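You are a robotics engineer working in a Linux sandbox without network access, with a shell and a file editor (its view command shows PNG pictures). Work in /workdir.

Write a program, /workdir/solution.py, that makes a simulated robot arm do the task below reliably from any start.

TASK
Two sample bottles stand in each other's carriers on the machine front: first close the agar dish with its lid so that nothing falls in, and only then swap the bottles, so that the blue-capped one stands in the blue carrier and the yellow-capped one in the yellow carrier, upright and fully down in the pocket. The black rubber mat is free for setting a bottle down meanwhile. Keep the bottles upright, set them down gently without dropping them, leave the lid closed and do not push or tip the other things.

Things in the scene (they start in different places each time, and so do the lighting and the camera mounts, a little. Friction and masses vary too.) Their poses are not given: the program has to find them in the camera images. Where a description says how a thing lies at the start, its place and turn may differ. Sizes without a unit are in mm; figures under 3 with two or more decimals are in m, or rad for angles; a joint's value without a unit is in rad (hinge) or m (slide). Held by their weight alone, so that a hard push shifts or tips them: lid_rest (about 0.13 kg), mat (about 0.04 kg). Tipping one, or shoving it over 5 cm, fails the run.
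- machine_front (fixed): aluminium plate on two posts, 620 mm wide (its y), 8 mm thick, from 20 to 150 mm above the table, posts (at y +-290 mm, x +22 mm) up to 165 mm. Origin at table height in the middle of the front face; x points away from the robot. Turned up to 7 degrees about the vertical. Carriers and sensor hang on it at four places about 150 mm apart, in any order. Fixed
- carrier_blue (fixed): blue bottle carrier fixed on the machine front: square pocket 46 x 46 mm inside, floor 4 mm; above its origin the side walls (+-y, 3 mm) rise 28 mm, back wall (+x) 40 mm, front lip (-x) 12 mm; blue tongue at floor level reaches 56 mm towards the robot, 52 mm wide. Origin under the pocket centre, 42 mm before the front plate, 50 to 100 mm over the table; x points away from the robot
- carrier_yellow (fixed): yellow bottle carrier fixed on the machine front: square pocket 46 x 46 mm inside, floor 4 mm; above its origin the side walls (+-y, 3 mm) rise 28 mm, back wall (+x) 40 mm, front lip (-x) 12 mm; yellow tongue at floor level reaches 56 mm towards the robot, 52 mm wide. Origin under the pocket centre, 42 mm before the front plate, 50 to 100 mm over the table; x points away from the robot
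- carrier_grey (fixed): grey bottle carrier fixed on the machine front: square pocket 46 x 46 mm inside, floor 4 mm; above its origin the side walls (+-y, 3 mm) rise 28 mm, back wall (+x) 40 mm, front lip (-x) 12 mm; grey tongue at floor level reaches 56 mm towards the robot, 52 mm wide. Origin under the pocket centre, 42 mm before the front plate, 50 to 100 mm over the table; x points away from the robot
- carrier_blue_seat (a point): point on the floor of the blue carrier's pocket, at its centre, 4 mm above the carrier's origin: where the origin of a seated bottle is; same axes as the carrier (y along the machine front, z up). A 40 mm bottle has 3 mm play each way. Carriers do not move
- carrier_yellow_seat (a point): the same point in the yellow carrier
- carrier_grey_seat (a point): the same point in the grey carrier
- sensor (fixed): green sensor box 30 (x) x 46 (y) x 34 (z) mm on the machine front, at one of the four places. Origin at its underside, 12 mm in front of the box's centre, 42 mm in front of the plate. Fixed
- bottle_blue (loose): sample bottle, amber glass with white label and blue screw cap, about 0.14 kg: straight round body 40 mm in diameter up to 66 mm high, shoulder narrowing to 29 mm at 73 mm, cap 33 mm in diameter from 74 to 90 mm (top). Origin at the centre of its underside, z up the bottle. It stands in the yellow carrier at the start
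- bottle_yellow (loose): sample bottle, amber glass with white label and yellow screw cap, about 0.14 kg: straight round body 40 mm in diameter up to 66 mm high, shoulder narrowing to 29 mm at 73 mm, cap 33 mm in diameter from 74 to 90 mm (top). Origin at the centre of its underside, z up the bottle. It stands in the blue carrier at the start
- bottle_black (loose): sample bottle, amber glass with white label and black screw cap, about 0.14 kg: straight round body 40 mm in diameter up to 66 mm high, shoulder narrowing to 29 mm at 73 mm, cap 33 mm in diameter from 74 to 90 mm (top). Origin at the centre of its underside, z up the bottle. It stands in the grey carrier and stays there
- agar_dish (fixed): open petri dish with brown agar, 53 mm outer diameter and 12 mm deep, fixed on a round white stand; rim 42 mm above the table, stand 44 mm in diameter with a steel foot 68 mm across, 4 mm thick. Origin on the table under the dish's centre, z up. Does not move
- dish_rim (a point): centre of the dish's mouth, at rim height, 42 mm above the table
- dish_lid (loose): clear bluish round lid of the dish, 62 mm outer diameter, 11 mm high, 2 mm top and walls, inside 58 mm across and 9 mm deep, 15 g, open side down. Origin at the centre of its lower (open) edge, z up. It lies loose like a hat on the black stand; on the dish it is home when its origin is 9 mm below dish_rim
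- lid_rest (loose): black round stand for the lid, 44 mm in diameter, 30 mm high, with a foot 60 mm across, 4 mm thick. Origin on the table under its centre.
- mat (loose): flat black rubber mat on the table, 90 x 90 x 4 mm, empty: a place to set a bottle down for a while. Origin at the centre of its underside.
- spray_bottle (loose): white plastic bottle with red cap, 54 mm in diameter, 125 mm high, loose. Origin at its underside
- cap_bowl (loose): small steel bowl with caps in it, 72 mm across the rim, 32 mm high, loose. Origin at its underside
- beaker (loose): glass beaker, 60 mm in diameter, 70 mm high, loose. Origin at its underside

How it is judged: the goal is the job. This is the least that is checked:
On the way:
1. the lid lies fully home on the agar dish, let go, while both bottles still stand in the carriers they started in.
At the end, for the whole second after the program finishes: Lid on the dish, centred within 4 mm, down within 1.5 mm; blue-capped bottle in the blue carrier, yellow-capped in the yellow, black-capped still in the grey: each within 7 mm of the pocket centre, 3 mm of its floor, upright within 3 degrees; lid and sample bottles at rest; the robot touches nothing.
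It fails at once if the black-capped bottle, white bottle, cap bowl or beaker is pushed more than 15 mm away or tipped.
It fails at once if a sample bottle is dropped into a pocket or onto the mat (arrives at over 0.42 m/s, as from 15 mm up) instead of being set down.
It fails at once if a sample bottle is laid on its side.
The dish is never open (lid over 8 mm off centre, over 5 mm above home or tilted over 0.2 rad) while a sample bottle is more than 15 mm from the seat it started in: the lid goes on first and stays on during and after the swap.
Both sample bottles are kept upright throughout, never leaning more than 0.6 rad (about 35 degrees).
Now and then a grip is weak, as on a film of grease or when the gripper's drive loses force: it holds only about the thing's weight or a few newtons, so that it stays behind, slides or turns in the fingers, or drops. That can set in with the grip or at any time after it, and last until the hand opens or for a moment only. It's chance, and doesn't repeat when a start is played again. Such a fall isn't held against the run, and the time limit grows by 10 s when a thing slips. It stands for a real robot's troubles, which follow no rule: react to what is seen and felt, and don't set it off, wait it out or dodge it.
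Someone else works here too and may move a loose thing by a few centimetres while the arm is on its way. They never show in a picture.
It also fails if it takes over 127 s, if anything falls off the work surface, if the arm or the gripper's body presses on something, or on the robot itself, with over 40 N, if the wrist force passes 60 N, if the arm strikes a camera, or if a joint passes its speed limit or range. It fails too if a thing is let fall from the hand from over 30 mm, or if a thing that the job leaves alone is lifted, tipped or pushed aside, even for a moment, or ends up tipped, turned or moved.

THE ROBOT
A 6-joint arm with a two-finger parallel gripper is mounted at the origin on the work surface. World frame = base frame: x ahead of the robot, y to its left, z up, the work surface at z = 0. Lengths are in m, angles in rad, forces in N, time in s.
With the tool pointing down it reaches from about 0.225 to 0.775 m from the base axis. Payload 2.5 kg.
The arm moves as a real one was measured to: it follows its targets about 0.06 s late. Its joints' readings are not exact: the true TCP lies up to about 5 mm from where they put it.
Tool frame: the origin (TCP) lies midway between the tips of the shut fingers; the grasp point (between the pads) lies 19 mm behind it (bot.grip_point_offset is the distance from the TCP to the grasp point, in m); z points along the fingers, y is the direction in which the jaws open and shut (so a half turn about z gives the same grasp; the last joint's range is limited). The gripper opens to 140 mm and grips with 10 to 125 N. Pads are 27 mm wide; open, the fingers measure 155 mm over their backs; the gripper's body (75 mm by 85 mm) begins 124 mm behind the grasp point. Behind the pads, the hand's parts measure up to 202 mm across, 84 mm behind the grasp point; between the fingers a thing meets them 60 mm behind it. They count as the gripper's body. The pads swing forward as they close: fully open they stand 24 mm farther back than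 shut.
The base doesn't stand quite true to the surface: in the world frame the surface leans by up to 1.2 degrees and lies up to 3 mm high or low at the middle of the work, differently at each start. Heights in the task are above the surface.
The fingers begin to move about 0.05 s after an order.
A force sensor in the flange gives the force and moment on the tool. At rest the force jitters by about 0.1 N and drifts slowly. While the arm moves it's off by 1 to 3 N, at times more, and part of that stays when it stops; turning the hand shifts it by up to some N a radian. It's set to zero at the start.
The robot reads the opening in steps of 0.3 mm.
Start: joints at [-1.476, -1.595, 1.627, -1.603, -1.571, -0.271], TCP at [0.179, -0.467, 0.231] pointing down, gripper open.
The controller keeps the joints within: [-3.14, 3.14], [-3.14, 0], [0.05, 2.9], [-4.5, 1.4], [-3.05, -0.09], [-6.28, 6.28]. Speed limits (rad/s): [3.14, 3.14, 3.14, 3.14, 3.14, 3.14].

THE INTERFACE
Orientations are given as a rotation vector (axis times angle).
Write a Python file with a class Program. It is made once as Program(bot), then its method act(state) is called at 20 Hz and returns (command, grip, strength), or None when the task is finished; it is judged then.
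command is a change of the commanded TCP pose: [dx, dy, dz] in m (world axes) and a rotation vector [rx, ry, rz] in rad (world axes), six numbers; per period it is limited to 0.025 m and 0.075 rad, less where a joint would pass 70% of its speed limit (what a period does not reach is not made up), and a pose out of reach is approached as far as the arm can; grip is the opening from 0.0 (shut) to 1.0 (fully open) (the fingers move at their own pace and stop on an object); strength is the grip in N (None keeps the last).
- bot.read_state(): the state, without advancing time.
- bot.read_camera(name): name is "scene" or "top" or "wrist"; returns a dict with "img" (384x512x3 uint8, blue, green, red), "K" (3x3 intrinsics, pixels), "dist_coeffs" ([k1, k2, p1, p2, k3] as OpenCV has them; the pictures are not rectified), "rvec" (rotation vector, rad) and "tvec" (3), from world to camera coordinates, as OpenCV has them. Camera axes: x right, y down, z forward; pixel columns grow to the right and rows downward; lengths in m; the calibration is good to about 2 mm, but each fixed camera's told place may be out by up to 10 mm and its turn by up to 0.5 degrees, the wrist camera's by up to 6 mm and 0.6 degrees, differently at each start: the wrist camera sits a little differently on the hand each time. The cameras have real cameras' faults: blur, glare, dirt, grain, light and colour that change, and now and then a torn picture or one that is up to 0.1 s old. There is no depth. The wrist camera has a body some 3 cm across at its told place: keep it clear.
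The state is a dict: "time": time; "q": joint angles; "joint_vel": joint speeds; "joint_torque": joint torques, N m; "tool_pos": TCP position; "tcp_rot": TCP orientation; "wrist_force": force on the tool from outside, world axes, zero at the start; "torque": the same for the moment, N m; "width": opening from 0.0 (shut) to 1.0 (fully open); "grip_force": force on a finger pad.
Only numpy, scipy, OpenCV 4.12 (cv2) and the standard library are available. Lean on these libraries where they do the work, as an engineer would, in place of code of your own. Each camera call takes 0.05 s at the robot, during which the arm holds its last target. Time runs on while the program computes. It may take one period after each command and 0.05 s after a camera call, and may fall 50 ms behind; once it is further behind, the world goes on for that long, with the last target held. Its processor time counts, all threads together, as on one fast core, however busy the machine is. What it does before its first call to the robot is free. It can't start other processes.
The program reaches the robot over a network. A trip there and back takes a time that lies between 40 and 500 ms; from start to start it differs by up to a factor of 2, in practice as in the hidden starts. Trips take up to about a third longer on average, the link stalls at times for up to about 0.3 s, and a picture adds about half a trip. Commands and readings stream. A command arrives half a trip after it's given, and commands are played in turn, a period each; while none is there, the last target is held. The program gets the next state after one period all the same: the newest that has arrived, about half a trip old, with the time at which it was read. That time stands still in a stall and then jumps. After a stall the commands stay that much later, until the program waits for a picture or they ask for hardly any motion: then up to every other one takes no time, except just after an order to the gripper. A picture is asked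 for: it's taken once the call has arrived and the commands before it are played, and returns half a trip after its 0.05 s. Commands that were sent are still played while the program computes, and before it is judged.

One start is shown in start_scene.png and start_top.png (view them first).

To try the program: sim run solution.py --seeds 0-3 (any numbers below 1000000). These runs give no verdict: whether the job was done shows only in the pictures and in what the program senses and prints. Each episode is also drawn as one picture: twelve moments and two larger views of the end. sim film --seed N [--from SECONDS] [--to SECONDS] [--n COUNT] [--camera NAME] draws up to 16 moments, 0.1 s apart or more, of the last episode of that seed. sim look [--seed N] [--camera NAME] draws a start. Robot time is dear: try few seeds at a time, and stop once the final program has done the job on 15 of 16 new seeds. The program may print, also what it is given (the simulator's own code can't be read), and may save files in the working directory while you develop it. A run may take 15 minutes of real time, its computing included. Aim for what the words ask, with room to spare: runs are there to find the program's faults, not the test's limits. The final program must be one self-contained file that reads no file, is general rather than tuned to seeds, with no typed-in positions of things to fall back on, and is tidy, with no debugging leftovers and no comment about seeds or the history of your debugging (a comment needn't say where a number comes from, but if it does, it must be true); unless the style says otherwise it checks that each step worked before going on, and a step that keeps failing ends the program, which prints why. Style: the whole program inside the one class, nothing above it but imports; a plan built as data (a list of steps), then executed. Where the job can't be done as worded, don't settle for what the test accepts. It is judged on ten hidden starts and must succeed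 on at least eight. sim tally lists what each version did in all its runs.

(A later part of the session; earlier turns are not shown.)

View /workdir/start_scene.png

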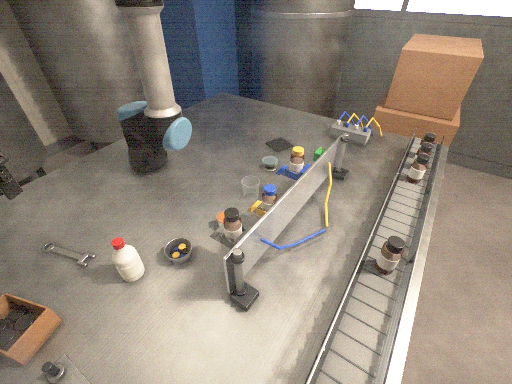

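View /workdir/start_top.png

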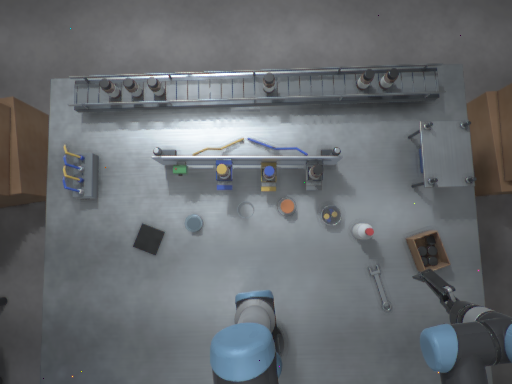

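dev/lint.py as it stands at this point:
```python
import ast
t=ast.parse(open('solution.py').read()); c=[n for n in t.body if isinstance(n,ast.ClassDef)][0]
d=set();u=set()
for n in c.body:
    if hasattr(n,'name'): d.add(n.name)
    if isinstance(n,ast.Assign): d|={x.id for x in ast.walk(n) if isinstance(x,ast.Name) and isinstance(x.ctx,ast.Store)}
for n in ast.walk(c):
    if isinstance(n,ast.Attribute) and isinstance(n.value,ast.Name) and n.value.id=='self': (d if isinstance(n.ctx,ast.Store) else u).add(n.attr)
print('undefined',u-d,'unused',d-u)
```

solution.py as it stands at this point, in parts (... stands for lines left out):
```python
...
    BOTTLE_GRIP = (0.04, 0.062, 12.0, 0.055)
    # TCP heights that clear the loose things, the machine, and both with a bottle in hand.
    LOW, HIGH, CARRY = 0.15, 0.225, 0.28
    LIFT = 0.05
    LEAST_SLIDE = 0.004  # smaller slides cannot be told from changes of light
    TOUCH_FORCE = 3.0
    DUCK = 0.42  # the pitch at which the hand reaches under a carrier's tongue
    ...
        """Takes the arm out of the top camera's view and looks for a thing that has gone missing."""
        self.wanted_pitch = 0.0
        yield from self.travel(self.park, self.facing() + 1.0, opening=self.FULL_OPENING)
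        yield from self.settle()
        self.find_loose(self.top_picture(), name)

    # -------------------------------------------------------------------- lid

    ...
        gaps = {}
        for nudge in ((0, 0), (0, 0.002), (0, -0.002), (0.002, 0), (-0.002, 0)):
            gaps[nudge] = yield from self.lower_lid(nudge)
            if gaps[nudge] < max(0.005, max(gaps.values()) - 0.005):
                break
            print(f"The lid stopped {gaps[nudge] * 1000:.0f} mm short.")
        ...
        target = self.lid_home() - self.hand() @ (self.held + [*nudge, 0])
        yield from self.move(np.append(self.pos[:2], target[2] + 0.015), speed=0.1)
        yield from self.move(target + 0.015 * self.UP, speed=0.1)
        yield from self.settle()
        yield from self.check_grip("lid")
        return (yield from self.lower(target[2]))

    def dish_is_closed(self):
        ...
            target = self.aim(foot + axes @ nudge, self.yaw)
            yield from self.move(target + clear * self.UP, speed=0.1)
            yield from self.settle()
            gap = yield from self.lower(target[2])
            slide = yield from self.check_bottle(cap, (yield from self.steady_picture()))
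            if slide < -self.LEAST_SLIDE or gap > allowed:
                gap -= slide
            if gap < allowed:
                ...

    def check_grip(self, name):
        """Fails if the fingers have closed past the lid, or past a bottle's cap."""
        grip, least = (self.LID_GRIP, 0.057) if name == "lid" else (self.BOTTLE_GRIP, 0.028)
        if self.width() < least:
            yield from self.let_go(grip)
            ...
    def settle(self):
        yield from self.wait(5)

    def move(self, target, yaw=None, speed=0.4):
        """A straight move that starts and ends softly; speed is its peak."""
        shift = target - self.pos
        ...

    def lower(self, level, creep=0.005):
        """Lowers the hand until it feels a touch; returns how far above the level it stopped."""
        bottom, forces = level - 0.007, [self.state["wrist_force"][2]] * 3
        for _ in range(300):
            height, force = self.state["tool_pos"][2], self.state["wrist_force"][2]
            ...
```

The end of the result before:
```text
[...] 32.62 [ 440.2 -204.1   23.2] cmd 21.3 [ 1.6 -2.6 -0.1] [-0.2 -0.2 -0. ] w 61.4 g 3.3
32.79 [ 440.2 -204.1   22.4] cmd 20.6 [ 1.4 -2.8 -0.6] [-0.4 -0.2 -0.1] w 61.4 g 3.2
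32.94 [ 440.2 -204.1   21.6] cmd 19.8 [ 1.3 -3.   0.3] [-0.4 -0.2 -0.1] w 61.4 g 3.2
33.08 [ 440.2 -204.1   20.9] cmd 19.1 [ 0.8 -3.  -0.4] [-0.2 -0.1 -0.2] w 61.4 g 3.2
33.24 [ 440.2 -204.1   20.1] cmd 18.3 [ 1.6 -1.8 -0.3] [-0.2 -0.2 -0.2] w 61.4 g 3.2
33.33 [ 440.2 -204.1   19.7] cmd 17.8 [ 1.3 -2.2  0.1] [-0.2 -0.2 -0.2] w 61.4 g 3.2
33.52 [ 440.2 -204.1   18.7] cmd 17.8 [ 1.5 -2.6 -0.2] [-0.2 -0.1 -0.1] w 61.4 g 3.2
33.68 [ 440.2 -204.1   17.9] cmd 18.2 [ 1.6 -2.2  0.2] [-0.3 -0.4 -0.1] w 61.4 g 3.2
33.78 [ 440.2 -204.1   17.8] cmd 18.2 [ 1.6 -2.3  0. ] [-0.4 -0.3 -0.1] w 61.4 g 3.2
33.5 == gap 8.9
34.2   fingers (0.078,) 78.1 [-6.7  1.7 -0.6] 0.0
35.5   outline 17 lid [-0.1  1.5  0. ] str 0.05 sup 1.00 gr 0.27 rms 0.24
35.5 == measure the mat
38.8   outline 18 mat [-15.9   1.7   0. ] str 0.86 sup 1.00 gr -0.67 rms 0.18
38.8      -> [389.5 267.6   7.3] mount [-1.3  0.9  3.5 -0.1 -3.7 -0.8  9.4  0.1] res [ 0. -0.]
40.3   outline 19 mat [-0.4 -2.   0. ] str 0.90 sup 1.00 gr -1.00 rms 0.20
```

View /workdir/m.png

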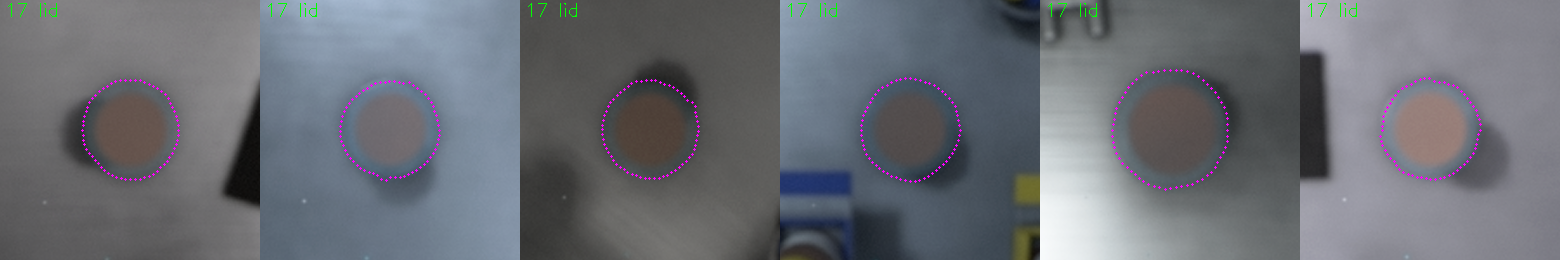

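```bash
cd /workdir; grep -h outline data/r_*.txt | grep -E " (lid|mat|blue cap) \[" | awk '{s=$0; sub(/.*\[/,"",s); sub(/\].*/,"",s); split(s,a," "); if (a[1]^2+a[2]^2>400) print}' | head; python3 - <<'E'
import re
s=open('solution.py').read()
def rep(a,b,n=1):
    global s
    assert s.count(a)>=1,a
    s=s.replace(a,b)
rep('''        bottom, forces = level''','''        yield from self.arrive()
        bottom, forces = level''')
rep('''    def move(self''','''    def arrive(self):
        """Waits until the readings, which come late, show the arm at rest at its target."""
        calm = 0
        for _ in range(40):
            there = np.linalg.norm(self.state["tool_pos"] - self.pos) < 0.001
            calm = calm + 1 if there and np.abs(self.state["joint_vel"]).max() < 0.03 else 0
            if calm == 2:
                return
            yield self.command()

    def move(self''')
rep('''            yield from self.settle()
            gap = yield''','''            gap = yield''')
rep('''            yield from self.settle()
            yield from self.lower(''','''            yield from self.lower(''')
rep('''        yield from self.settle()
        yield from self.check_grip("lid")
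        return (yield from self.lower(target[2]))''','''        gap = yield from self.lower(target[2])
        yield from self.check_grip("lid")
        return gap''')
rep('''        yield from self.arrive()
        bottom, forces''','''        yield from self.arrive()
        if self.held is not None and self.width() < self.EMPTY:
            return 0.0
        bottom, forces''')
rep("(self.BOTTLE_GRIP, 0.028)","(self.BOTTLE_GRIP, self.EMPTY)")
rep("    LIFT = 0.05\n","    EMPTY = 0.028  # fingers that are closer than this hold nothing\n    LIFT = 0.05\n")
rep("LEAST_SLIDE = 0.004","LEAST_SLIDE = 0.005")
rep("max(0.005, max(gaps.values()) - 0.005)","np.clip(max(gaps.values()) - 0.005, 0.005, 0.007)")
open('dev/dbg.py','w').write(s)
s=''.join(l for l in s.splitlines(True) if not re.match(r"\s+self\.(dbg|res =|beak)",l))
open('solution.py','w').write(s)
E
python3 dev/lint.py; cat solution.py | head -520
```

```bash
cd /workdir; sed -n '521,$p' solution.py; awk 'length>120' solution.py
```

```text
17.2   outline 11 blue cap [-12.4  16.2   0. ] str 0.87 sup 1.00 gr -0.99 rms 0.11
21.4   outline 13 lid [-15.9  13.8   0. ] str 0.07 sup 0.94 gr 1.23 rms 0.63
20.2   outline 13 lid [ 8.7 18.7  0. ] str 0.06 sup 0.89 gr 0.98 rms 0.43
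18.1   outline 11 blue cap [-20.9   2.2   0. ] str 0.91 sup 1.00 gr 0.16 rms 0.11
undefined set() unused {'act', '__init__'}
from functools import partial

import cv2
import numpy as np
from scipy.ndimage import gaussian_filter1d
from scipy.optimize import least_squares
from scipy.spatial.transform import Rotation


class Program:
    """Closes the agar dish, then swaps the two sample bottles by way of the mat.

    The top camera gives rough places. The wrist camera gives exact ones: outlines are fitted
    in several views, and the places are adjusted together with the camera's seat on the hand.
    Things are set down by feel. Lengths are in m; yaw is the direction from the TCP to the camera.
    """

    class Failure(Exception):
        """A step did not work."""

    PERIOD = 0.05
    ATTEMPTS = 5
    TIME_LIMIT = 127.0
    FULL_OPENING = 0.14
    UP = np.array([0.0, 0.0, 1.0])
    HUE = {"red": 356, "agar": 20, "yellow": 50, "green": 130, "blue": 226}
    CONTRAST = {"agar": (-1, 0, 1), "yellow": (-1, 0.5, 0.5), "blue": (1, -0.5, -0.5),
                "teal": (0.4, 0.6, -1), "black": (-0.33, -0.33, -0.33), "white": (0.7, 0.3, 0)}
    # Landmarks: colour, radius or half sides, and the depth of a side wall that blurs the outline.
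    MARKS = {"dish": ("agar", 0.0245, 0.0),
             "lid": ("teal", 0.031, 0.0),
             "mat": ("black", (0.045, 0.045), 0.0),
             "blue cap": ("blue", 0.0165, 0.016),
             "yellow cap": ("yellow", 0.0165, 0.016),
             "blue tongue": ("blue", (0.008, 0.026), 0.0),
             "yellow tongue": ("yellow", (0.008, 0.026), 0.0)}
    # Things on the table as the top camera sees them: colour, height, size and least score.
    LOOSE = {"spray": ("red", 0.125, 0.013, 0.1),
             "dish": ("agar", 0.0335, 0.025, 0.2),
             "lid": ("teal", 0.028, 0.031, 0.01),
             "mat": ("black", 0.004, (0.045, 0.045), 0.03),
             "bowl": ("black", 0.03, 0.034, 0.0)}
    # Heights of the landmarks above the table, and of a cap above its bottle's foot.
    HEIGHT = {"dish": 0.0335, "lid": 0.028, "mat": 0.004, "closed lid": 0.04, "cap": 0.09}
    TONGUE_REACH = 0.048  # from the middle of a tongue's coloured end to the carrier's seat
    LABEL, LABEL_RADIUS = (0.018, 0.056), 0.0203  # heights of a label's edges above the bottle's foot
    # Grips: width of the thing, opening round it, force, and depth of the TCP below the landmark.
    LID_GRIP = (0.062, 0.078, 10.0, 0.015)
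    BOTTLE_GRIP = (0.04, 0.062, 12.0, 0.055)
    # TCP heights that clear the loose things, the machine, and both with a bottle in hand.
    LOW, HIGH, CARRY = 0.15, 0.225, 0.28
    EMPTY = 0.028  # fingers that are closer than this hold nothing
    LIFT = 0.05
    LEAST_SLIDE = 0.005  # smaller slides cannot be told from changes of light
    TOUCH_FORCE = 3.0
    DUCK = 0.42  # the pitch at which the hand reaches under a carrier's tongue

    def __init__(self, bot):
        self.bot = bot
        # Each step: what it does, how, and about how many seconds it takes.
        self.plan = [
            ("find everything", self.find_everything, 2),
            ("measure the dish", self.measure_dish, 10),
            ("measure the blue carrier", partial(self.measure_carrier, "blue"), 4),
            ("measure the yellow carrier", partial(self.measure_carrier, "yellow"), 3),
            ("close the dish", self.close_dish, 16),
            ("measure the mat", self.measure_mat, 4),
            ("put the blue bottle on the mat", partial(self.transfer, "blue", "mat"), 17),
            ("put the yellow bottle in its carrier", partial(self.transfer, "yellow", "yellow"), 17),
            ("put the blue bottle in its carrier", partial(self.transfer, "blue", "blue"), 18),
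            ("withdraw", self.withdraw, 1),
        ]
        self.steps_done = 0
        self.state = bot.read_state()
        tool = Rotation.from_rotvec(self.state["tcp_rot"]).as_matrix()
        self.pos, self.yaw = np.array(self.state["tool_pos"], float), np.arctan2(tool[1, 0], tool[0, 0])
        self.pitch = self.wanted_pitch = 0.0  # about the jaws' axis, leaning towards the camera
        self.park = self.pos
        self.opening, self.strength = self.FULL_OPENING, None
        self.camera_offset = None
        self.errors = np.zeros(8)  # the wrist camera's turn (3) and shift (3), the hand's tilt (2)
        self.place, self.prior, self.sightings = {}, {}, []
        self.table_heights, self.glass = {}, {}
        self.machine_yaw = 0.0
        self.stands_in = {"blue": "yellow", "yellow": "blue"}  # None: not in a carrier
        self.first_cap = {carrier: f"{bottle} cap" for bottle, carrier in self.stands_in.items()}
        self.held = None  # the held lid's middle or the held bottle's foot, in hand axes
        self.label_bias = 0.0
        self.exit = np.zeros(3)
        self.lost = False
        self.script = self.execute()

    def act(self, state):
        self.state = state
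        return next(self.script, None)

    def execute(self):
        for name, step, _ in self.plan:
            for attempt in range(1, self.ATTEMPTS + 1):
                try:
                    yield from step()
                    break
                except self.Failure as why:
                    print(f"Failed to {name} (attempt {attempt}): {why}.")
                if attempt == self.ATTEMPTS or (self.lost and self.state["time"] > self.TIME_LIMIT - 12):
                    print(f"Giving up: cannot {name}.")
                    return
            self.steps_done += 1
        print("Done: the dish is closed and the bottles are swapped.")

    def time_to_spare(self):
        return self.TIME_LIMIT - self.state["time"] - sum(seconds for _, _, seconds in self.plan[self.steps_done:])

    # -------------------------------------------------------------- measuring

    def find_everything(self):
        self.camera_offset = (self.picture("wrist")["pos"] - self.pos) @ self.turn(self.yaw)
        shot = self.top_picture()
        self.find_machine(shot)
        for name in self.LOOSE:
            self.find_loose(shot, name)
        yield from self.wait(1)

    def measure_dish(self):
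        """Views of the dish with the hand turned and shifted also calibrate the camera and the hand."""
        first, last = self.facing() + 2.1, self.facing()
        views = [(first, 0.0, 0.07, 0.28), (first, -0.02, -0.07, 0.0),
                 (last, -0.02, 0.08, 0.0), (last, -0.02, -0.08, 0.0)]
        self.note_glass("dish", (yield from self.survey(["dish"], views, 0.04)))
        yaw, entry = self.way_in("dish", self.lid_home() - self.LID_GRIP[3] * self.UP, self.LID_GRIP)
        self.opening = self.LID_GRIP[1]
        yield from self.travel(self.place["dish"] + entry + 0.018 * self.UP, yaw)
        if not (yield from self.glance("dish", 0.01)):
            raise self.Failure("the dish is not under the hand")
        self.note_table("dish")

    def measure_mat(self):
        if self.lost:
            yield from self.find_again("mat")
        self.lost = True
        yield from self.measure_loose("mat")
        self.lost = False
        self.note_table("mat")

    def measure_loose(self, name):
        side = np.copysign(0.07, self.pos[1] - self.place[name][1])
        views = [(self.facing(), -0.03, side, 0.0), (self.facing(), -0.03, -side, 0.0)]
        self.note_glass(name, (yield from self.survey([name], views, 0.07)))

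    def measure_carrier(self, carrier):
        tongue, cap = f"{carrier} tongue", self.first_cap[carrier]
        side = np.copysign(0.05, self.pos[1] - self.place[tongue][1])
        views = [(self.facing(), -0.02, side, 0.0), (self.facing(), -0.02, -side, 0.0)]
        yield from self.survey([tongue, cap], views, 0.025)
        if self.count("blue tongue") and self.count("yellow tongue"):
            self.machine_yaw = self.yaw_of_machine(self.place["blue tongue"], self.place["yellow tongue"])

    def find_again(self, name):
        """Takes the arm out of the top camera's view and looks for a thing that has gone missing."""
        self.wanted_pitch = 0.0
        yield from self.travel(self.park, self.facing() + 1.0, opening=self.FULL_OPENING)
        yield from self.settle()
        self.find_loose(self.top_picture(), name)

    # -------------------------------------------------------------------- lid

    def close_dish(self):
        if self.lost:
            if self.near(self.pos, self.place["dish"], 0.1) and (yield from self.dish_is_closed()):
                self.lost = False
                return
            yield from self.find_again("lid")
        if self.held is None:
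            self.lost = True
            yield from self.measure_loose("lid")
            self.lost = False
            yield from self.take_lid()
        yield from self.put_lid()
        if not (yield from self.dish_is_closed()):
            self.lost = True
            raise self.Failure("the lid does not sit on the dish")

    def take_lid(self):
        if max(self.overhang(self.place[name]) for name in ("lid", "dish")) > -0.028:
            self.wanted_pitch = self.DUCK
        fallen = "lid" in self.table_heights and self.place["lid"][2] - self.table(self.place["lid"]) < 0.017
        yield from self.grasp("lid", self.LID_GRIP, fallen)
        if "lid" not in self.table_heights:
            self.note_table("lid")
        yield from self.lift("lid", self.LID_GRIP)
        found = self.outline(self.picture("wrist"), "lid", self.pos + self.hand() @ self.held, 0.012)
        if found is not None:
            self.held = (found - self.pos) @ self.hand()

    def put_lid(self):
        """Lowers the lid onto the dish. If it meets the rim, places just beside are tried."""
        yaw, entry = self.way_in("dish", self.lid_home(), self.LID_GRIP)
        yield from self.travel(self.lid_home() + entry + (0.025 - self.held[2]) * self.UP, yaw, self.LOW + 0.015)
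        gaps = {}
        for nudge in ((0, 0), (0, 0.002), (0, -0.002), (0.002, 0), (-0.002, 0)):
            gaps[nudge] = yield from self.lower_lid(nudge)
            if gaps[nudge] < np.clip(max(gaps.values()) - 0.005, 0.005, 0.007):
                break
            print(f"The lid stopped {gaps[nudge] * 1000:.0f} mm short.")
        else:
            yield from self.lower_lid(min(gaps, key=lambda nudge: gaps[nudge] + np.hypot(*nudge)))
        yield from self.let_go(self.LID_GRIP)
        yield from self.move(self.pos + entry, speed=0.1)

    def lower_lid(self, nudge):
        target = self.lid_home() - self.hand() @ (self.held + [*nudge, 0])
        yield from self.move(np.append(self.pos[:2], target[2] + 0.015), speed=0.1)
        yield from self.move(target + 0.015 * self.UP, speed=0.1)
        gap = yield from self.lower(target[2])
        yield from self.check_grip("lid")
        return gap

    def dish_is_closed(self):
        home = self.lid_home()
        for back in (0.0, -0.03):
            shot = yield from self.look(home, self.yaw, back, 0.0, 0.0)
            found = self.outline(shot, "lid", home, 0.006)
            if found is not None and self.near(found, home, 0.0038):
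                return True
        return False

    # ---------------------------------------------------------------- bottles

    def transfer(self, bottle, goal):
        cap = f"{bottle} cap"
        if self.lost:
            yield from self.find_bottle(bottle)
            if self.stands_in[bottle] == goal:
                return
        if self.held is None:
            yield from self.take_bottle(bottle)
        if goal == "mat":
            shot = yield from self.look(self.place["mat"], self.facing(), 0.0, 0.0, self.CARRY)
            yield from self.check_bottle(cap, shot)
            if not (self.sight("mat", shot, 0.07) or (yield from self.glance("mat", 0.1))):
                raise self.Failure("the mat is not where it was")
        yield from self.put_bottle(bottle, None if goal == "mat" else goal)

    def find_bottle(self, bottle):
        """Looks for a bottle that got away: first below the hand, then all over the table."""
        cap = f"{bottle} cap"
        carrier = next((colour for colour in self.stands_in if self.near(self.pos, self.seat(colour), 0.03)), None)
        foot = self.seat(carrier) if carrier else np.append(self.pos[:2], self.table(self.pos))
        self.stands_in[bottle] = None
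        self.expect(cap, foot + self.HEIGHT["cap"] * self.UP, (0.02, 0.02, 0.001 if carrier else 0.01))
        shot = yield from self.look(self.place[cap], self.facing(), -0.07, 0.0, 0.0)
        if carrier and self.stands_at(shot, foot, bottle):
            self.stands_in[bottle] = carrier
        else:
            if carrier or not self.sight(cap, shot, 0.05):
                yield from self.find_again(cap)
            yield from self.measure_loose(cap)
        self.lost = False

    def take_bottle(self, bottle):
        cap, carrier = f"{bottle} cap", self.stands_in[bottle]
        yield from self.grasp(cap, self.BOTTLE_GRIP)
        self.held = self.held - self.HEIGHT["cap"] * self.UP
        foot = self.pos + self.hand() @ self.held
        shot = self.picture("wrist")
        self.label_bias = self.label_drop(shot, foot, -0.01, 0.01) or 0.0
        self.measure_held_foot(shot)
        foot = self.pos + self.hand() @ self.held
        yield from self.lift(cap, self.BOTTLE_GRIP)
        slide = yield from self.check_bottle(cap, self.picture("wrist"))
        if slide > self.LIFT - 0.008:
            yield from self.let_go(self.BOTTLE_GRIP)
            raise self.Failure("the bottle stayed behind")
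        if slide > self.LEAST_SLIDE and self.time_to_spare() > 12:
            yield from self.set_bottle_down(bottle, carrier, foot, 0.008)
            raise self.Failure("the bottle slid in the fingers and was put back")

    def check_bottle(self, cap, shot):
        """Updates where the held bottle's foot hangs; returns how far it has slid down."""
        self.state = self.bot.read_state()
        yield from self.check_grip(cap)
        # The fingers' width tells whether they hold the body or have slid up to the cap.
        hang = -self.held[2]
        least, most = (0.008, 0.07) if self.holds_body() else (0.066, 0.094)
        drop = self.label_drop(shot, self.pos - hang * self.hand()[:, 2], least - hang, most - hang)
        slide = 0.0 if drop is None else drop - self.label_bias
        if abs(slide) > self.LEAST_SLIDE:
            self.held = self.held - slide * self.UP
        self.measure_held_foot(shot)
        return slide

    def holds_body(self):
        return self.width() > self.BOTTLE_GRIP[0] - 0.003

    def measure_held_foot(self, shot):
        shift = self.label_shift(shot, self.pos + self.hand() @ self.held)
        if shift is not None:
            self.held = self.held + shift

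    def aim(self, foot, yaw):
        """The TCP position that brings the held bottle's foot to a place."""
        return foot - self.hand(foot, yaw) @ self.held

    def put_bottle(self, bottle, carrier):
        """Brings the bottle over a carrier, or over the mat if that is None, and sets it down."""
        cap = f"{bottle} cap"
        mark, clear = (f"{carrier} tongue", 0.043) if carrier else ("mat", 0.012)
        for _ in range(self.ATTEMPTS):
            before, foot = self.place[mark], self.landing(carrier)
            yaw, entry = self.way_in(mark, self.aim(foot, self.yaw), self.BOTTLE_GRIP)
            yield from self.travel(np.append((self.aim(foot, yaw) + entry)[:2], self.CARRY), yaw, self.CARRY)
            if not self.holds_body():
                yield from self.check_bottle(cap, (yield from self.steady_picture()))
            yield from self.move(self.aim(foot, yaw) + entry + (clear + 0.025) * self.UP, speed=0.3)
            shot = yield from self.steady_picture()
            yield from self.check_bottle(cap, shot)
            self.sight(mark, shot, 0.008 if carrier else 0.06)
            if self.near(self.place[mark], before, 0.008):
                break
        foot = self.landing(carrier)
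        yield from self.move(self.aim(foot, yaw) + entry + clear * self.UP, speed=0.1)
        yield from self.set_bottle_down(bottle, carrier, foot, clear, entry)

    def set_bottle_down(self, bottle, carrier, foot, clear, entry=np.zeros(3)):
        """Lowers the bottle until it stands, lets go and checks it. The height of an early touch
        tells which of the pocket's walls is in the way."""
        cap, axes = f"{bottle} cap", self.turn(self.machine_yaw)
        nudge, sideways, allowed = np.zeros(3), 0.0025, 0.005 if carrier else 0.012
        for _ in range(self.ATTEMPTS):
            target = self.aim(foot + axes @ nudge, self.yaw)
            yield from self.move(target + clear * self.UP, speed=0.1)
            gap = yield from self.lower(target[2])
            slide = yield from self.check_bottle(cap, (yield from self.steady_picture()))
            if slide < -self.LEAST_SLIDE or gap > allowed:
                gap -= slide
            if gap < allowed:
                break
            print(f"The bottle stopped {gap * 1000:.0f} mm short; trying again.")
            clear = gap + 0.005
            yield from self.move(self.pos + 0.005 * self.UP)
            if gap < 0.016:  # the front lip
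                nudge[0], allowed = nudge[0] + 0.0025, 0.0065
            elif gap < 0.03:  # a side wall
                nudge[1], sideways = sideways, -sideways
            else:  # the back wall
                nudge[0] -= 0.0025
        else:
            raise self.Failure("the bottle does not go down")
        foot = self.pos + self.hand() @ self.held
        yield from self.let_go(self.BOTTLE_GRIP)
        self.stands_in[bottle] = carrier
        self.expect(cap, foot + self.HEIGHT["cap"] * self.UP, (0.005, 0.005, 0.0005))
        yield from self.move(self.pos + entry, speed=0.1)
        yield from self.move(np.append(self.pos[:2], self.place[cap][2] + 0.02))
        shot = yield from self.steady_picture()
        if not (self.stands_at(shot, foot, bottle) or self.stands_at(self.picture("wrist"), foot, bottle)):
            self.lost = True
            raise self.Failure("the bottle does not stand where it was set down")

    def withdraw(self):
        yield from self.move(np.append(self.pos[:2], self.CARRY))

    # --------------------------------------------------------------- gripping

    def grasp(self, name, grip, flat=False):
        """Hovers over a thing until it is seen to be there, then goes down and closes on it.
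        A flat thing on the table is gripped just above where the fingers feel the table."""
        width, self.opening, force, depth = grip
        for _ in range(self.ATTEMPTS):
            before = self.place[name]
            yaw, entry = self.way_in(name, before - depth * self.UP, grip)
            yield from self.travel(before + entry + 0.02 * self.UP, yaw)
            if not (yield from self.glance(name, 0.06 if self.may_move(name) else 0.008)):
                self.lost = True
                raise self.Failure(f"the {name} is not under the hand")
            if self.near(self.place[name], before, 0.008):
                break
        target = self.place[name] - self.hand()[:, 2] * (0.0 if flat else depth)
        yield from self.move(np.append((target + entry)[:2], self.pos[2]))
        yield from self.move(target + entry, speed=0.12)
        yield from self.move(target, speed=0.08)
        if flat:
            yield from self.lower(target[2] - 0.011, creep=0.0016)
            yield from self.move(self.pos + 0.005 * self.UP)
        yield from self.set_fingers(0.0, force)
        if abs(self.width() - width) > 0.004:
            yield from self.let_go(grip)
            yield from self.move(self.pos + entry, speed=0.1)
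            raise self.Failure(f"the fingers did not close on the {name}")
        self.held, self.exit = (self.place[name] - self.pos) @ self.hand(), entry
        self.retire(name)

    def lift(self, name, grip):
        if self.state["grip_force"] < grip[2] / 2:
            yield from self.let_go(grip)
            yield from self.move(self.pos + self.exit, speed=0.1)
            raise self.Failure(f"the grip on the {name} feels weak")
        if self.exit.any():
            yield from self.move(self.pos + 0.012 * self.UP, speed=0.08)
            yield from self.move(self.pos + self.exit, speed=0.08)
        yield from self.move(self.pos + self.LIFT * self.UP, speed=0.12)
        yield from self.settle()
        yield from self.check_grip(name)

    def check_grip(self, name):
        """Fails if the fingers have closed past the lid, or past a bottle's cap."""
        grip, least = (self.LID_GRIP, 0.057) if name == "lid" else (self.BOTTLE_GRIP, self.EMPTY)
        if self.width() < least:
            yield from self.let_go(grip)
            still_below = self.near(self.pos, self.place[name], 0.05)
            self.lost = not (still_below and (yield from self.glance(name, 0.015)))
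            raise self.Failure(f"the {name} slipped out of the fingers")

    def let_go(self, grip):
        yield from self.set_fingers(grip[1])
        self.held = None

    # --------------------------------------------------------------- geometry

    @staticmethod
    def turn(yaw, pitch=0.0):
        return Rotation.from_euler("ZY", [yaw, pitch]).as_matrix()

    @staticmethod
    def yaw_of_machine(a, b):
        return np.arctan((a[0] - b[0]) / (b[1] - a[1]))

    def facing(self):
        """The hand's yaw with the jaws along the machine and the camera on the robot's side."""
        return self.machine_yaw - np.pi

    def ahead(self):
        return self.turn(self.machine_yaw)[:, 0]

    def seat(self, carrier):
        """A carrier's seat: behind its tongue, and below the cap of the bottle that first stood in it."""
        x, y, _ = self.place[f"{carrier} tongue"] + self.TONGUE_REACH * self.ahead()
        return np.array([x, y, self.place[self.first_cap[carrier]][2] - self.HEIGHT["cap"]])

    def landing(self, carrier):
        """Where a bottle's foot is to go: a carrier's seat, or on the mat and clear of the tongues."""
        if carrier:
            return self.seat(carrier)
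        return self.place["mat"] - np.clip(self.overhang(self.place["mat"]) + 0.035, 0, 0.02) * self.ahead()

    def lid_home(self):
        return self.place["dish"] + (self.HEIGHT["closed lid"] - self.HEIGHT["dish"]) * self.UP

    def tilt(self, pos, errors):
        """The rotation vector by which the hand hangs askew; it turns with the arm's base."""
        swing = np.arctan2(pos[..., 1], pos[..., 0])
        lean = (errors[6] + 1j * errors[7]) * np.exp(1j * swing)
        return np.stack([lean.real, lean.imag, 0 * swing], axis=-1)

    def hand(self, pos=None, yaw=None):
        """The hand's true axes: x towards its camera, y along the jaws, z up."""
        pos, yaw = (self.pos, self.yaw) if pos is None else (pos, yaw)
        return cv2.Rodrigues(self.tilt(pos, self.errors))[0] @ self.turn(yaw, self.pitch)

    def note_table(self, name):
        self.table_heights[name] = self.place[name] - self.HEIGHT[name] * self.UP

    def table(self, place):
        """The table's height at a place, from the things measured on it."""
        rows = [[1, *spot] for spot in self.table_heights.values()]
        rows = np.array(rows + [[0, 0.2, 0, 0], [0, 0, 0.2, 0]])  # the last two favour a level table
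        return np.linalg.lstsq(rows[:, :3], rows[:, 3], rcond=None)[0] @ [1, *place[:2]]

    def seats(self):
        """The coloured carriers' seats and the places where the grey one may hang, at its highest."""
        along = self.turn(self.machine_yaw)[:, 1]
        known = [self.seat("blue"), self.seat("yellow")]
        taken = [(place - known[0]) @ along for place in known + [self.place["sensor"]]]
        slots = np.mean([t - 0.15 * round(t / 0.15) for t in taken]) + 0.15 * np.arange(-3, 4)
        free = [s for s in slots if 0.075 < np.abs(s - taken).min() and np.abs(s - taken).max() < 0.525]
        return known + [np.append((known[0] + s * along)[:2], 0.104) for s in free]

    def surroundings(self, besides):
        """What the hand must keep clear of, as upright cylinders (place, radius, top)."""
        shapes = {"spray": (0.027, 0.125), "bowl": (0.036, 0.032), "dish": (0.034, 0.044),
                  "lid": (0.031, 0.032), "sensor": (0.03, 0.14)}
        things = [(self.place[name], *shape) for name, shape in shapes.items() if name != besides]
        things += self.glass.values()
        axes = self.turn(self.machine_yaw)
        for seat in self.seats():
            things.append((seat, 0.03, seat[2] + self.HEIGHT["cap"]))
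            things += [(seat + axes @ [-0.043, y, 0], 0.016, seat[2]) for y in (-0.013, 0.013)]
        return things

    def overhang(self, place):
        """How far a place lies behind the front edge of a tongue that the hand could meet there."""
        offsets = [(place - seat) @ self.turn(self.machine_yaw) for seat in self.seats()]
        return max([x + 0.056 for x, y, _ in offsets if abs(y) < 0.11], default=-1.0)

    def way_in(self, name, target, grip):
        """The yaw that leaves the hand most room at a target, and a way round an overhanging tongue."""
        width, opening, _, _ = grip
        if any(self.near(target, seat, 0.02) and target[2] > seat[2] for seat in self.seats()):
            return self.facing(), np.zeros(3)
        detour = self.overhang(target) + width / 2 + 0.006
        if detour > 0:
            return self.facing(), -detour * self.ahead()
        turns = np.radians(np.arange(-90, 91, 5))
        cost = 0.03 * np.abs(turns)
        for place, radius, top in self.surroundings(name):
            height = top + 0.01 - target[2]
            if height > 0:
                half_x = np.interp(height, [0.05, 0.08, 0.135, 0.145], [0.014, 0.02, 0.02, 0.04])
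                half_y = opening / 2 + np.interp(height, [0.0, 0.045, 0.09], [0.008, 0.012, 0.038])
                x, y, _ = Rotation.from_euler("z", -self.facing() - turns).apply(place - target).T
                x -= np.clip(x, 0, height * np.tan(self.wanted_pitch))
                room = np.hypot(np.maximum(abs(x) - half_x, 0), np.maximum(abs(y) - half_y, 0)) - radius
                cost += np.exp(-room / 0.008)
        return self.facing() + turns[np.argmin(cost)], np.zeros(3)

    def safe_height(self, *places):
        near = max((place - self.seat("blue")) @ self.ahead() for place in places) > -0.14
        return self.HIGH if near else self.LOW

    # ----------------------------------------------------------------- motion
```

```text

    def command(self, shift=(0.0, 0.0, 0.0), twist=0.0, nod=0.0):
        before = self.turn(self.yaw, self.pitch)
        self.pos, self.yaw, self.pitch = self.pos + shift, self.yaw + twist, self.pitch + nod
        rotation = Rotation.from_matrix(self.turn(self.yaw, self.pitch) @ before.T).as_rotvec()
        return [*shift, *rotation], self.opening / self.FULL_OPENING, self.strength

    def wait(self, periods):
        for _ in range(periods):
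            yield self.command()

    def settle(self):
        yield from self.wait(5)

    def arrive(self):
        """Waits until the readings, which come late, show the arm at rest at its target."""
        calm = 0
        for _ in range(40):
            there = np.linalg.norm(self.state["tool_pos"] - self.pos) < 0.001
            calm = calm + 1 if there and np.abs(self.state["joint_vel"]).max() < 0.03 else 0
            if calm == 2:
                return
            yield self.command()

    def move(self, target, yaw=None, speed=0.4):
        """A straight move that starts and ends softly; speed is its peak."""
        shift = target - self.pos
        twist, nod = (0.0, 0.0) if yaw is None else (yaw - self.yaw, self.wanted_pitch - self.pitch)
        length, angle = np.linalg.norm(shift), np.hypot(twist, 2 * nod)
        if length < 1e-4 and angle < 1e-3:
            return
        swing = abs(np.arctan2(target[1], target[0]) - np.arctan2(self.pos[1], self.pos[0]))
        duration = max(np.pi / 2 * max(length / speed, angle / 1.4, (angle + 1.3 * swing) / 2.0),
                       np.pi * np.sqrt(length / (4.5 if self.held is None else 3.0)))
        phase = np.linspace(0, np.pi, int(duration / self.PERIOD) + 2)
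        for share in np.diff(-np.cos(phase)) / 2:
            yield self.command(shift * share, twist * share, nod * share)

    def travel(self, target, yaw, height=0.0, opening=None):
        """Up, across and down, unless the target is right beside the hand."""
        if not self.near(target, self.pos, 0.008) or np.hypot(yaw - self.yaw, self.wanted_pitch - self.pitch) > 0.05:
            height = max(height, self.safe_height(self.pos, target))
            if self.pos[2] < height:
                yield from self.move(np.append(self.pos[:2], height))
            self.opening = opening or self.opening
            yield from self.move(np.append(target[:2], max(height, target[2])), yaw)
        yield from self.move(target, yaw, 0.3)

    def width(self):
        return self.state["width"] * self.FULL_OPENING

    def set_fingers(self, opening, strength=None):
        """Orders the fingers and waits until they have moved and stopped."""
        self.opening, self.strength = opening, strength
        start, widths = self.width(), {}
        for _ in range(50):
            yield self.command()
            widths[self.state["time"]] = self.width()
            recent = list(widths.values())[-4:]
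            if len(recent) == 4 and np.ptp(recent) < 0.0007 and abs(recent[-1] - start) > 0.003:
                return

    def lower(self, level, creep=0.005):
        """Lowers the hand until it feels a touch; returns how far above the level it stopped."""
        yield from self.arrive()
        if self.held is not None and self.width() < self.EMPTY:
            return 0.0
        bottom, forces = level - 0.007, [self.state["wrist_force"][2]] * 3
        for _ in range(300):
            height, force = self.state["tool_pos"][2], self.state["wrist_force"][2]
            if force - np.median(forces[-20:]) > self.TOUCH_FORCE or height < bottom + 0.0004:
                break
            forces.append(force)
            speed = 4.4 * creep if self.pos[2] > level + 0.0045 else creep
            floor = max(bottom, height - 0.5 * speed)
            yield self.command(-np.clip(self.pos[2] - floor, 0, speed * self.PERIOD) * self.UP)
        yield self.command((height - self.pos[2]) * self.UP)
        return height - level

    # -------------------------------------------------------------- landmarks

    def steady_picture(self):
        yield from self.settle()
        shot = self.picture("wrist")
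        if np.linalg.norm(shot["tcp"] - self.pos) > 0.003:
            yield from self.settle()
            shot = self.picture("wrist")
            self.pos = shot["tcp"]
        return shot

    def look(self, place, yaw, back, side, height):
        """A wrist picture from above a place, which lies (back, side) from the camera in hand axes."""
        self.wanted_pitch = 0.0
        target = place - self.turn(yaw) @ (self.camera_offset + [back, side, 0])
        target[2] = max(height, self.safe_height(self.pos, target))
        yield from self.travel(target, yaw, opening=self.FULL_OPENING if self.held is None else None)
        return (yield from self.steady_picture())

    def glance(self, name, search):
        """Sights a landmark from where the hand is; a spoilt picture is taken again."""
        shot = yield from self.steady_picture()
        return self.sight(name, shot, search) or self.sight(name, self.picture("wrist"), search)

    def survey(self, names, views, search):
        """Sights landmarks from every view, and from some in between if that was not enough."""
        spare = [(yaw, back - 0.03, 0.6 * side, height + 0.2) for yaw, back, side, height in views[:2]]
        shots = []
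        for view in views + spare:
            shots.append((yield from self.look(self.place[names[0]], *view)))
            for name in names:
                self.sight(name, shots[-1], search)
            if min(map(self.count, names)) >= len(views):
                return shots
        raise self.Failure(f"no good views of the {' and the '.join(names)}")

    def count(self, name):
        return sum(sighting[0] == name for sighting in self.sightings)

    def may_move(self, name):
        return name in ("lid", "mat") or (name.endswith("cap") and not self.stands_in[name.split()[0]])

    def expect(self, name, place, spread):
        """Forgets the sightings of a landmark and starts afresh from a guess."""
        self.sightings = [sighting for sighting in self.sightings if sighting[0] != name]
        self.place[name], self.prior[name] = place, (place, np.array(spread))

    def retire(self, name):
        """Keeps the sightings of a thing that is about to move, for the calibration only."""
        former = f"{name} {len(self.place)}"
        self.place[former], self.prior[former] = self.place[name], self.prior[name]
        self.sightings = [(former if seen == name else seen, *rest) for seen, *rest in self.sightings]
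        self.first_cap = {carrier: former if cap == name else cap for carrier, cap in self.first_cap.items()}
        self.expect(name, self.place[name], (0.005, 0.005, 0.0005))

    def sight(self, name, shot, search):
        """Adds what a picture shows of a landmark to its estimate; False if it shows nothing."""
        found = self.outline(shot, name, self.place[name], search)
        if found is None:
            return False
        if self.may_move(name) and self.count(name):
            height_known = self.count(name) > 1 or self.prior[name][1][2] < 0.002
            if not self.near(found, self.place[name], 0.006 if height_known else 0.01):
                self.expect(name, found, (0.02, 0.02, 0.001 if height_known else 0.02))
        rot, pos = self.pose_of(shot)
        local = (found - pos) @ rot
        # The arm's own errors count for more the farther the TCP is from the landmark.
        noise = np.hypot(0.0005, 0.0015 * np.linalg.norm(found - shot["tcp"]) / local[2])
        self.sightings.append((name, shot["rot"], shot["pos"], shot["tcp"], local[:2] / local[2], [noise]))
        self.adjust()
        return True

    def adjust(self):
        """Bundle adjustment of the landmarks, the wrist camera's seat and the hand's tilt."""
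        seen, rots, centres, tcps, rays, noise = map(np.array, zip(*self.sightings))
        names, index = np.unique(seen, return_inverse=True)
        guess = np.concatenate([np.zeros(8)] + [self.prior[name][0] for name in names])
        spread = np.concatenate([[0.006] * 3, [0.003] * 3, [0.008] * 2] + [self.prior[name][1] for name in names])

        def residuals(scaled):
            x = guess + scaled * spread
            from_tcp = x[8:].reshape(-1, 3)[index] - tcps
            from_camera = Rotation.from_rotvec(-self.tilt(tcps, x)).apply(from_tcp) + tcps - centres
            local = (np.einsum("ni,nij->nj", from_camera, rots) - x[3:6]) @ cv2.Rodrigues(x[:3])[0]
            return np.concatenate([((local[:, :2] / local[:, 2:] - rays) / noise).ravel(), scaled])

        start = np.concatenate([self.errors] + [self.place[name] for name in names])
        fit = least_squares(residuals, (start - guess) / spread, loss="soft_l1", f_scale=2.0,
                            ftol=1e-4, max_nfev=20)
        x = guess + fit.x * spread
        self.errors = x[:8]
        self.place.update(zip(map(str, names), x[8:].reshape(-1, 3)))

    def note_glass(self, name, shots):
        """Looks for the faint rim of the beaker round a landmark."""
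        step, radius = 0.002, 0.03
        points = self.grid(np.append(self.place[name][:2], 0.07), 0.15, 0.15, step)
        x, y = np.mgrid[-18:19, -18:19] * step
        ring = np.exp(-((np.hypot(x, y) - radius) / 0.002) ** 2)
        ring = ring * np.exp(2j * np.arctan2(y, x)) / ring.sum()
        score = 0
        for shot in shots:
            grey = cv2.GaussianBlur(self.likeness(self.sample(shot, points), "black"), (0, 0), 0.7)
            slope = np.gradient(grey, axis=0) + 1j * np.gradient(grey, axis=1)
            edges = slope ** 2 / (np.abs(slope) ** 2 + 0.005 ** 2)
            score += cv2.filter2D(edges.real, -1, ring.real) + cv2.filter2D(edges.imag, -1, ring.imag)
        for other in (*self.LOOSE, name):
            score *= ~self.near(points, self.place[other], 0.065)
        place, strength = self.peak(score * self.near(points, self.place[name], 0.12) / len(shots), points)
        if strength > 0.22:
            self.glass[name] = (place, radius, 0.07)

    # --------------------------------------------------------------- pictures

    def picture(self, camera):
        """A white-balanced picture together with the camera's told pose."""
        shot = self.bot.read_camera(camera)
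        image = cv2.medianBlur(shot["img"], 3).astype(np.float32)
        pixels = image[::4, ::4].reshape(-1, 3)
        grey = pixels.mean(axis=1, keepdims=True)
        usable = (grey[:, 0] > 30) & (grey[:, 0] < 220)
        if usable.sum() > 100:
            image /= np.median(pixels[usable] / grey[usable], axis=0)
        rot = Rotation.from_rotvec(np.ravel(shot["rvec"])).as_matrix().T
        return {"camera": camera, "image": image, "K": np.asarray(shot["K"], float),
                "dist": np.ravel(shot["dist_coeffs"]), "rot": rot, "pos": -rot @ np.ravel(shot["tvec"]),
                "tcp": np.array(self.bot.read_state()["tool_pos"], float)}

    def top_picture(self):
        shots = [self.picture("top") for _ in range(3)]
        return dict(shots[0], image=np.median([shot["image"] for shot in shots], axis=0))

    def pose_of(self, shot):
        """The camera's axes and place, corrected for the errors found so far."""
        if shot["camera"] != "wrist":
            return shot["rot"], shot["pos"]
        askew = cv2.Rodrigues(self.tilt(shot["tcp"], self.errors))[0]
        return (askew @ shot["rot"] @ cv2.Rodrigues(self.errors[:3])[0],
                shot["tcp"] + askew @ (shot["pos"] - shot["tcp"] + shot["rot"] @ self.errors[3:6]))

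    def sample(self, shot, points):
        """The picture's colours at a 2-D array of world points."""
        rot, pos = self.pose_of(shot)
        local = (points - pos) @ rot
        flat = local[..., :2] / local[..., 2:]
        r2 = (flat ** 2).sum(axis=-1, keepdims=True)
        k1, k2, _, _, k3 = shot["dist"]
        flat = flat * (1 + r2 * (k1 + r2 * (k2 + r2 * k3)))
        pixels = flat * np.diag(shot["K"])[:2] + shot["K"][:2, 2]
        return cv2.remap(shot["image"], pixels.astype(np.float32), None, cv2.INTER_LINEAR,
                         borderMode=cv2.BORDER_REPLICATE)

    @staticmethod
    def grid(centre, half_x, half_y, step):
        """A level grid of world points round a centre."""
        x, y = (np.arange(-round(half / step), round(half / step) + 1) * step for half in (half_x, half_y))
        x, y = np.meshgrid(x, y, indexing="ij")
        return np.stack([x, y, 0 * x], axis=-1) + centre

    @staticmethod
    def near(points, place, radius):
        return np.linalg.norm(points[..., :2] - place[:2], axis=-1) < radius

    @staticmethod
    def peak(score, points):
        best = np.unravel_index(np.argmax(score), score.shape)
        return points[best].copy(), float(score[best])

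    def likeness(self, colours, colour):
        """How much each pixel looks like the named colour, whatever its brightness."""
        if colour == "black":
            return -np.log(colours.mean(axis=-1) + 10)
        hue, saturation, value = cv2.split(cv2.cvtColor(colours, cv2.COLOR_BGR2HSV))
        if colour == "teal":
            tint = np.clip(colours @ self.CONTRAST["teal"] / (value + 40), -0.005, 0.2)
            return tint * (saturation < 0.5) * (np.abs(colours[..., 0] - colours[..., 1]) < 0.2 * value)
        tolerance = {"red": 12, "agar": 12, "yellow": 16}.get(colour, 25)
        off = (hue - self.HUE[colour] + 180) % 360 - 180
        strength = np.clip((saturation * value / (value + 15) - 0.1) / 0.25, 0, 1)
        return strength * np.exp(-(off / tolerance) ** 2)

    @staticmethod
    def match(values, step, size, yaw, band=0.012):
        """The mean just inside a disc (radius) or rectangle (half sides) less the mean just outside."""
        n = int((np.linalg.norm(size) + 0.008) / step) + 1
        x, y = np.mgrid[-n:n + 1, -n:n + 1] * step
        if np.isscalar(size):
            outside = np.hypot(x, y) - size
        else:
            c, s = np.cos(yaw), np.sin(yaw)
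            outside = np.maximum(abs(c * x + s * y) - size[0], abs(c * y - s * x) - size[1])
        inner, outer = (outside < 0) & (outside > -band), (outside > 0) & (outside < 0.008)
        kernel = inner / inner.sum() - outer / outer.sum()
        return cv2.filter2D(values.astype(np.float32), -1, kernel.astype(np.float32),
                            borderType=cv2.BORDER_REPLICATE)

    def scan(self, shot, colour, height, size):
        """How well a coloured shape at a height fits each place in the arm's reach."""
        step = 0.003
        points = self.grid(np.array([0.5, 0.0, height]), 0.27, 0.5, step)
        values = self.likeness(self.sample(shot, points), colour)
        turns = np.arange(0, np.pi / 2, 0.2) if size == self.MARKS["mat"][1] else [0.0]
        return np.max([self.match(values, step, size, turn) for turn in turns], axis=0), values, points

    def keep_best(self, name, score, points, least):
        place, strength = self.peak(score, points)
        if strength < least:
            raise self.Failure(f"the top camera does not show the {name}")
        self.expect(name, place, (0.02, 0.02, 0.03))

    def find_machine(self, shot):
        """Rough places of the caps, each behind the other colour's tongue, and of the sensor."""
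        for bottle, carrier in self.stands_in.items():
            cap, tongue = f"{bottle} cap", f"{carrier} tongue"
            caps, _, high = self.scan(shot, bottle, 0.169, self.MARKS[cap][1])
            tongues, _, low = self.scan(shot, carrier, 0.079, self.MARKS[tongue][1])
            rows = round(self.TONGUE_REACH / (low[1, 0, 0] - low[0, 0, 0]))
            behind = cv2.dilate(np.roll(tongues, rows, axis=0), np.ones((7, 9)))
            self.keep_best(cap, caps * (behind + 0.1), high, 0.03)
            in_front = self.near(low, self.place[cap] - [self.TONGUE_REACH, 0, 0], 0.02)
            self.keep_best(tongue, (tongues + 1) * in_front, low, 0.0)
        self.machine_yaw = self.yaw_of_machine(self.place["blue cap"], self.place["yellow cap"])
        score, _, points = self.scan(shot, "green", 0.11, (0.015, 0.023))
        self.keep_best("sensor", score, points, 0.0)

    def find_loose(self, shot, name):
        """The rough place of a loose thing."""
        if name.endswith("cap"):
            score, _, points = self.scan(shot, name.split()[0], self.HEIGHT["cap"], self.MARKS[name][1])
            return self.keep_best(name, score, points, 0.45)
        colour, height, size, least = self.LOOSE[name]
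        score, _, points = self.scan(shot, colour, height, size)
        if colour == "black":
            spare_caps = cv2.blur(self.scan(shot, "yellow", height, 0.01)[1], (15, 15))
            score = score * spare_caps if name == "bowl" else score - 8 * spare_caps
        score *= (points - self.seat("blue")) @ self.ahead() < -0.045
        for other in self.LOOSE:
            if other != name and other in self.place and not self.lost:
                score *= ~self.near(points, self.place[other], 0.06)
        return self.keep_best(name, score, points, least)

    def outline(self, shot, name, guess, search):
        """Finds a landmark near a guess, at the guess's height; returns its centre or None."""
        colour, size, _ = self.MARKS[name]
        step, half = 0.0015, search + np.linalg.norm(size) + 0.01
        points = self.grid(guess, half, half, step)
        values = self.likeness(self.sample(shot, points), colour)
        inside = self.near(points, guess, search)
        band = 0.005 if colour == "teal" else 0.012
        turns = np.arange(0, np.pi / 2, 0.1) if name == "mat" else [self.machine_yaw]
        peaks = [(*self.peak(self.match(values, step, size, turn, band) * inside, points), turn) for turn in turns]
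        centre, strength, turn = max(peaks, key=lambda peak: peak[1])
        if strength < (0.012 if colour == "teal" else 0.05):
            return None
        return self.fit_edges(shot, name, centre, turn)

    def contour(self, size):
        """Points round a disc or a rectangle, and the outward normals there."""
        if np.isscalar(size):
            normals = Rotation.from_euler("z", np.arange(64) * np.pi / 32).apply([1, 0, 0])
            return normals * size, normals
        normals = np.repeat([[1, 0, 0], [0, 1, 0], [-1, 0, 0], [0, -1, 0]], 16, axis=0)
        along = np.cross(self.UP, normals) * np.tile(np.linspace(-1, 1, 16), 4)[:, None]
        halves = np.array([*size, 0])
        return normals * halves + along * (halves - 0.004), normals

    def fit_edges(self, shot, name, centre, turn):
        """Fits a landmark's contour to the colour edges near it; None if too few of them agree.
        Edges where a side wall is in view are left out."""
        colour, size, wall = self.MARKS[name]
        rim, normals = self.contour(size)
        camera, step = self.pose_of(shot)[1], 0.00025
        offsets, rows = np.arange(-20, 21) * step, np.arange(len(rim))
        growth, blur = 0.0, 1.6 if colour == "teal" else 1.0
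        for _ in range(3):
            edge, out = rim @ self.turn(turn).T, normals @ self.turn(turn).T
            side = (out * (camera - centre - edge)).sum(axis=1) * wall / (camera[2] - centre[2])
            start = centre + edge + growth * out
            profile = self.sample(shot, start[:, None] + out[:, None] * offsets[:, None]) @ self.CONTRAST[colour]
            fall = -np.gradient(cv2.GaussianBlur(profile, (0, 0), sigmaX=2.5 * blur, sigmaY=0.7 * blur), axis=1)
            best = np.clip(fall.argmax(axis=1), 1, len(offsets) - 2)
            left, middle, right = (fall[rows, best + k] for k in (-1, 0, 1))
            shift = offsets[best] + step * np.clip((left - right) / (2 * (left + right) - 4 * middle - 1e-9), -1, 1)
            usable = side < 0.001
            sharp = usable & (middle > 0.25 * np.percentile(middle, 75)) & (np.abs(shift) < 0.0045)
            if sharp.sum() < 20:
                return None
            # Unknowns, in mm: shift in x and y, growth, and the turn at 30 mm from the centre.
            model = np.column_stack([out[:, :2], np.ones(len(out)), np.cross(edge, out)[:, 2] / 0.03])[sharp]
            fit = least_squares(lambda x: model @ x - 1000 * shift[sharp], np.zeros(4), jac=lambda x: model.copy(),
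                                loss="cauchy", f_scale=0.4 * blur, ftol=1e-3)
            centre, growth = centre + np.append(fit.x[:2], 0) / 1000, growth + fit.x[2] / 1000
            turn += 0.0 if np.isscalar(size) else fit.x[3] / 30
        support = (np.abs(fit.fun) < blur).sum() / usable.sum()
        return centre if support > 0.4 and abs(growth) < 0.1 * np.max(size) + 0.001 else None

    def towards_camera(self, shot, foot, spread):
        """Level unit vectors round a bottle's axis, on the side that the camera sees."""
        x, y, _ = self.pose_of(shot)[1] - foot
        return Rotation.from_euler("z", np.arctan2(y, x) + np.linspace(-spread, spread, 21)).apply([1, 0, 0])

    def label_drop(self, shot, foot, least, most):
        """How much lower than expected a bottle's label is, by its upper edge; None if it is not seen."""
        step = 0.0005
        heights = self.LABEL[1] + np.arange(-most - 0.03, -least + 0.015, step)
        axis = foot + heights[:, None, None] * self.hand()[:, 2]
        profile = self.sample(shot, axis + self.LABEL_RADIUS * self.towards_camera(shot, foot, 0.5))
        profile = np.log(profile.mean(axis=1) @ self.CONTRAST["white"] + 10)
        # Each candidate edge needs white label all the way below it and dark glass above.
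        edges = np.arange(60, len(heights) - 30)
        contrast = [min(profile[k - 56:k - 30].mean(), profile[k - 30:k - 4].mean()) - profile[k + 4:k + 26].mean()
                    for k in edges]
        if max(contrast) < 0.06:
            return None
        around = edges[np.argmax(contrast)] + np.arange(-14, 15)
        fall = -gaussian_filter1d(np.exp(profile), 4, order=1)
        return self.LABEL[1] - heights[around[fall[around].argmax()]]

    def label_shift(self, shot, foot):
        """How far to the side of a place, in hand axes, a bottle's foot is, by its label's lower edge."""
        shifts = self.grid(np.zeros(3), 0.006, 0.006, 0.0003)
        centres = foot + (shifts.reshape(-1, 1, 3) + self.LABEL[0] * self.UP) @ self.hand().T
        out = self.towards_camera(shot, foot, 0.95)
        inner, outer = (self.sample(shot, centres + (self.LABEL_RADIUS + side) * out) @ self.CONTRAST["white"]
                        for side in (-0.0006, 0.0006))
        score = cv2.GaussianBlur((inner - outer).mean(axis=1).reshape(shifts.shape[:2]), (0, 0), 1.0)
        shift, strength = self.peak(score, shifts)
        return shift if strength > 3 and np.abs(shift).max() < 0.0055 else None

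    def stands_at(self, shot, foot, bottle):
        """Whether an upright bottle with the right cap is seen within a few mm of a place."""
        drop = self.label_drop(shot, foot, -0.025, 0.025)
        top = self.sample(shot, self.grid(foot + self.HEIGHT["cap"] * self.UP, 0.008, 0.008, 0.001))
        return drop is not None and abs(drop) < 0.02 and np.median(top @ self.CONTRAST[bottle]) > 8
```

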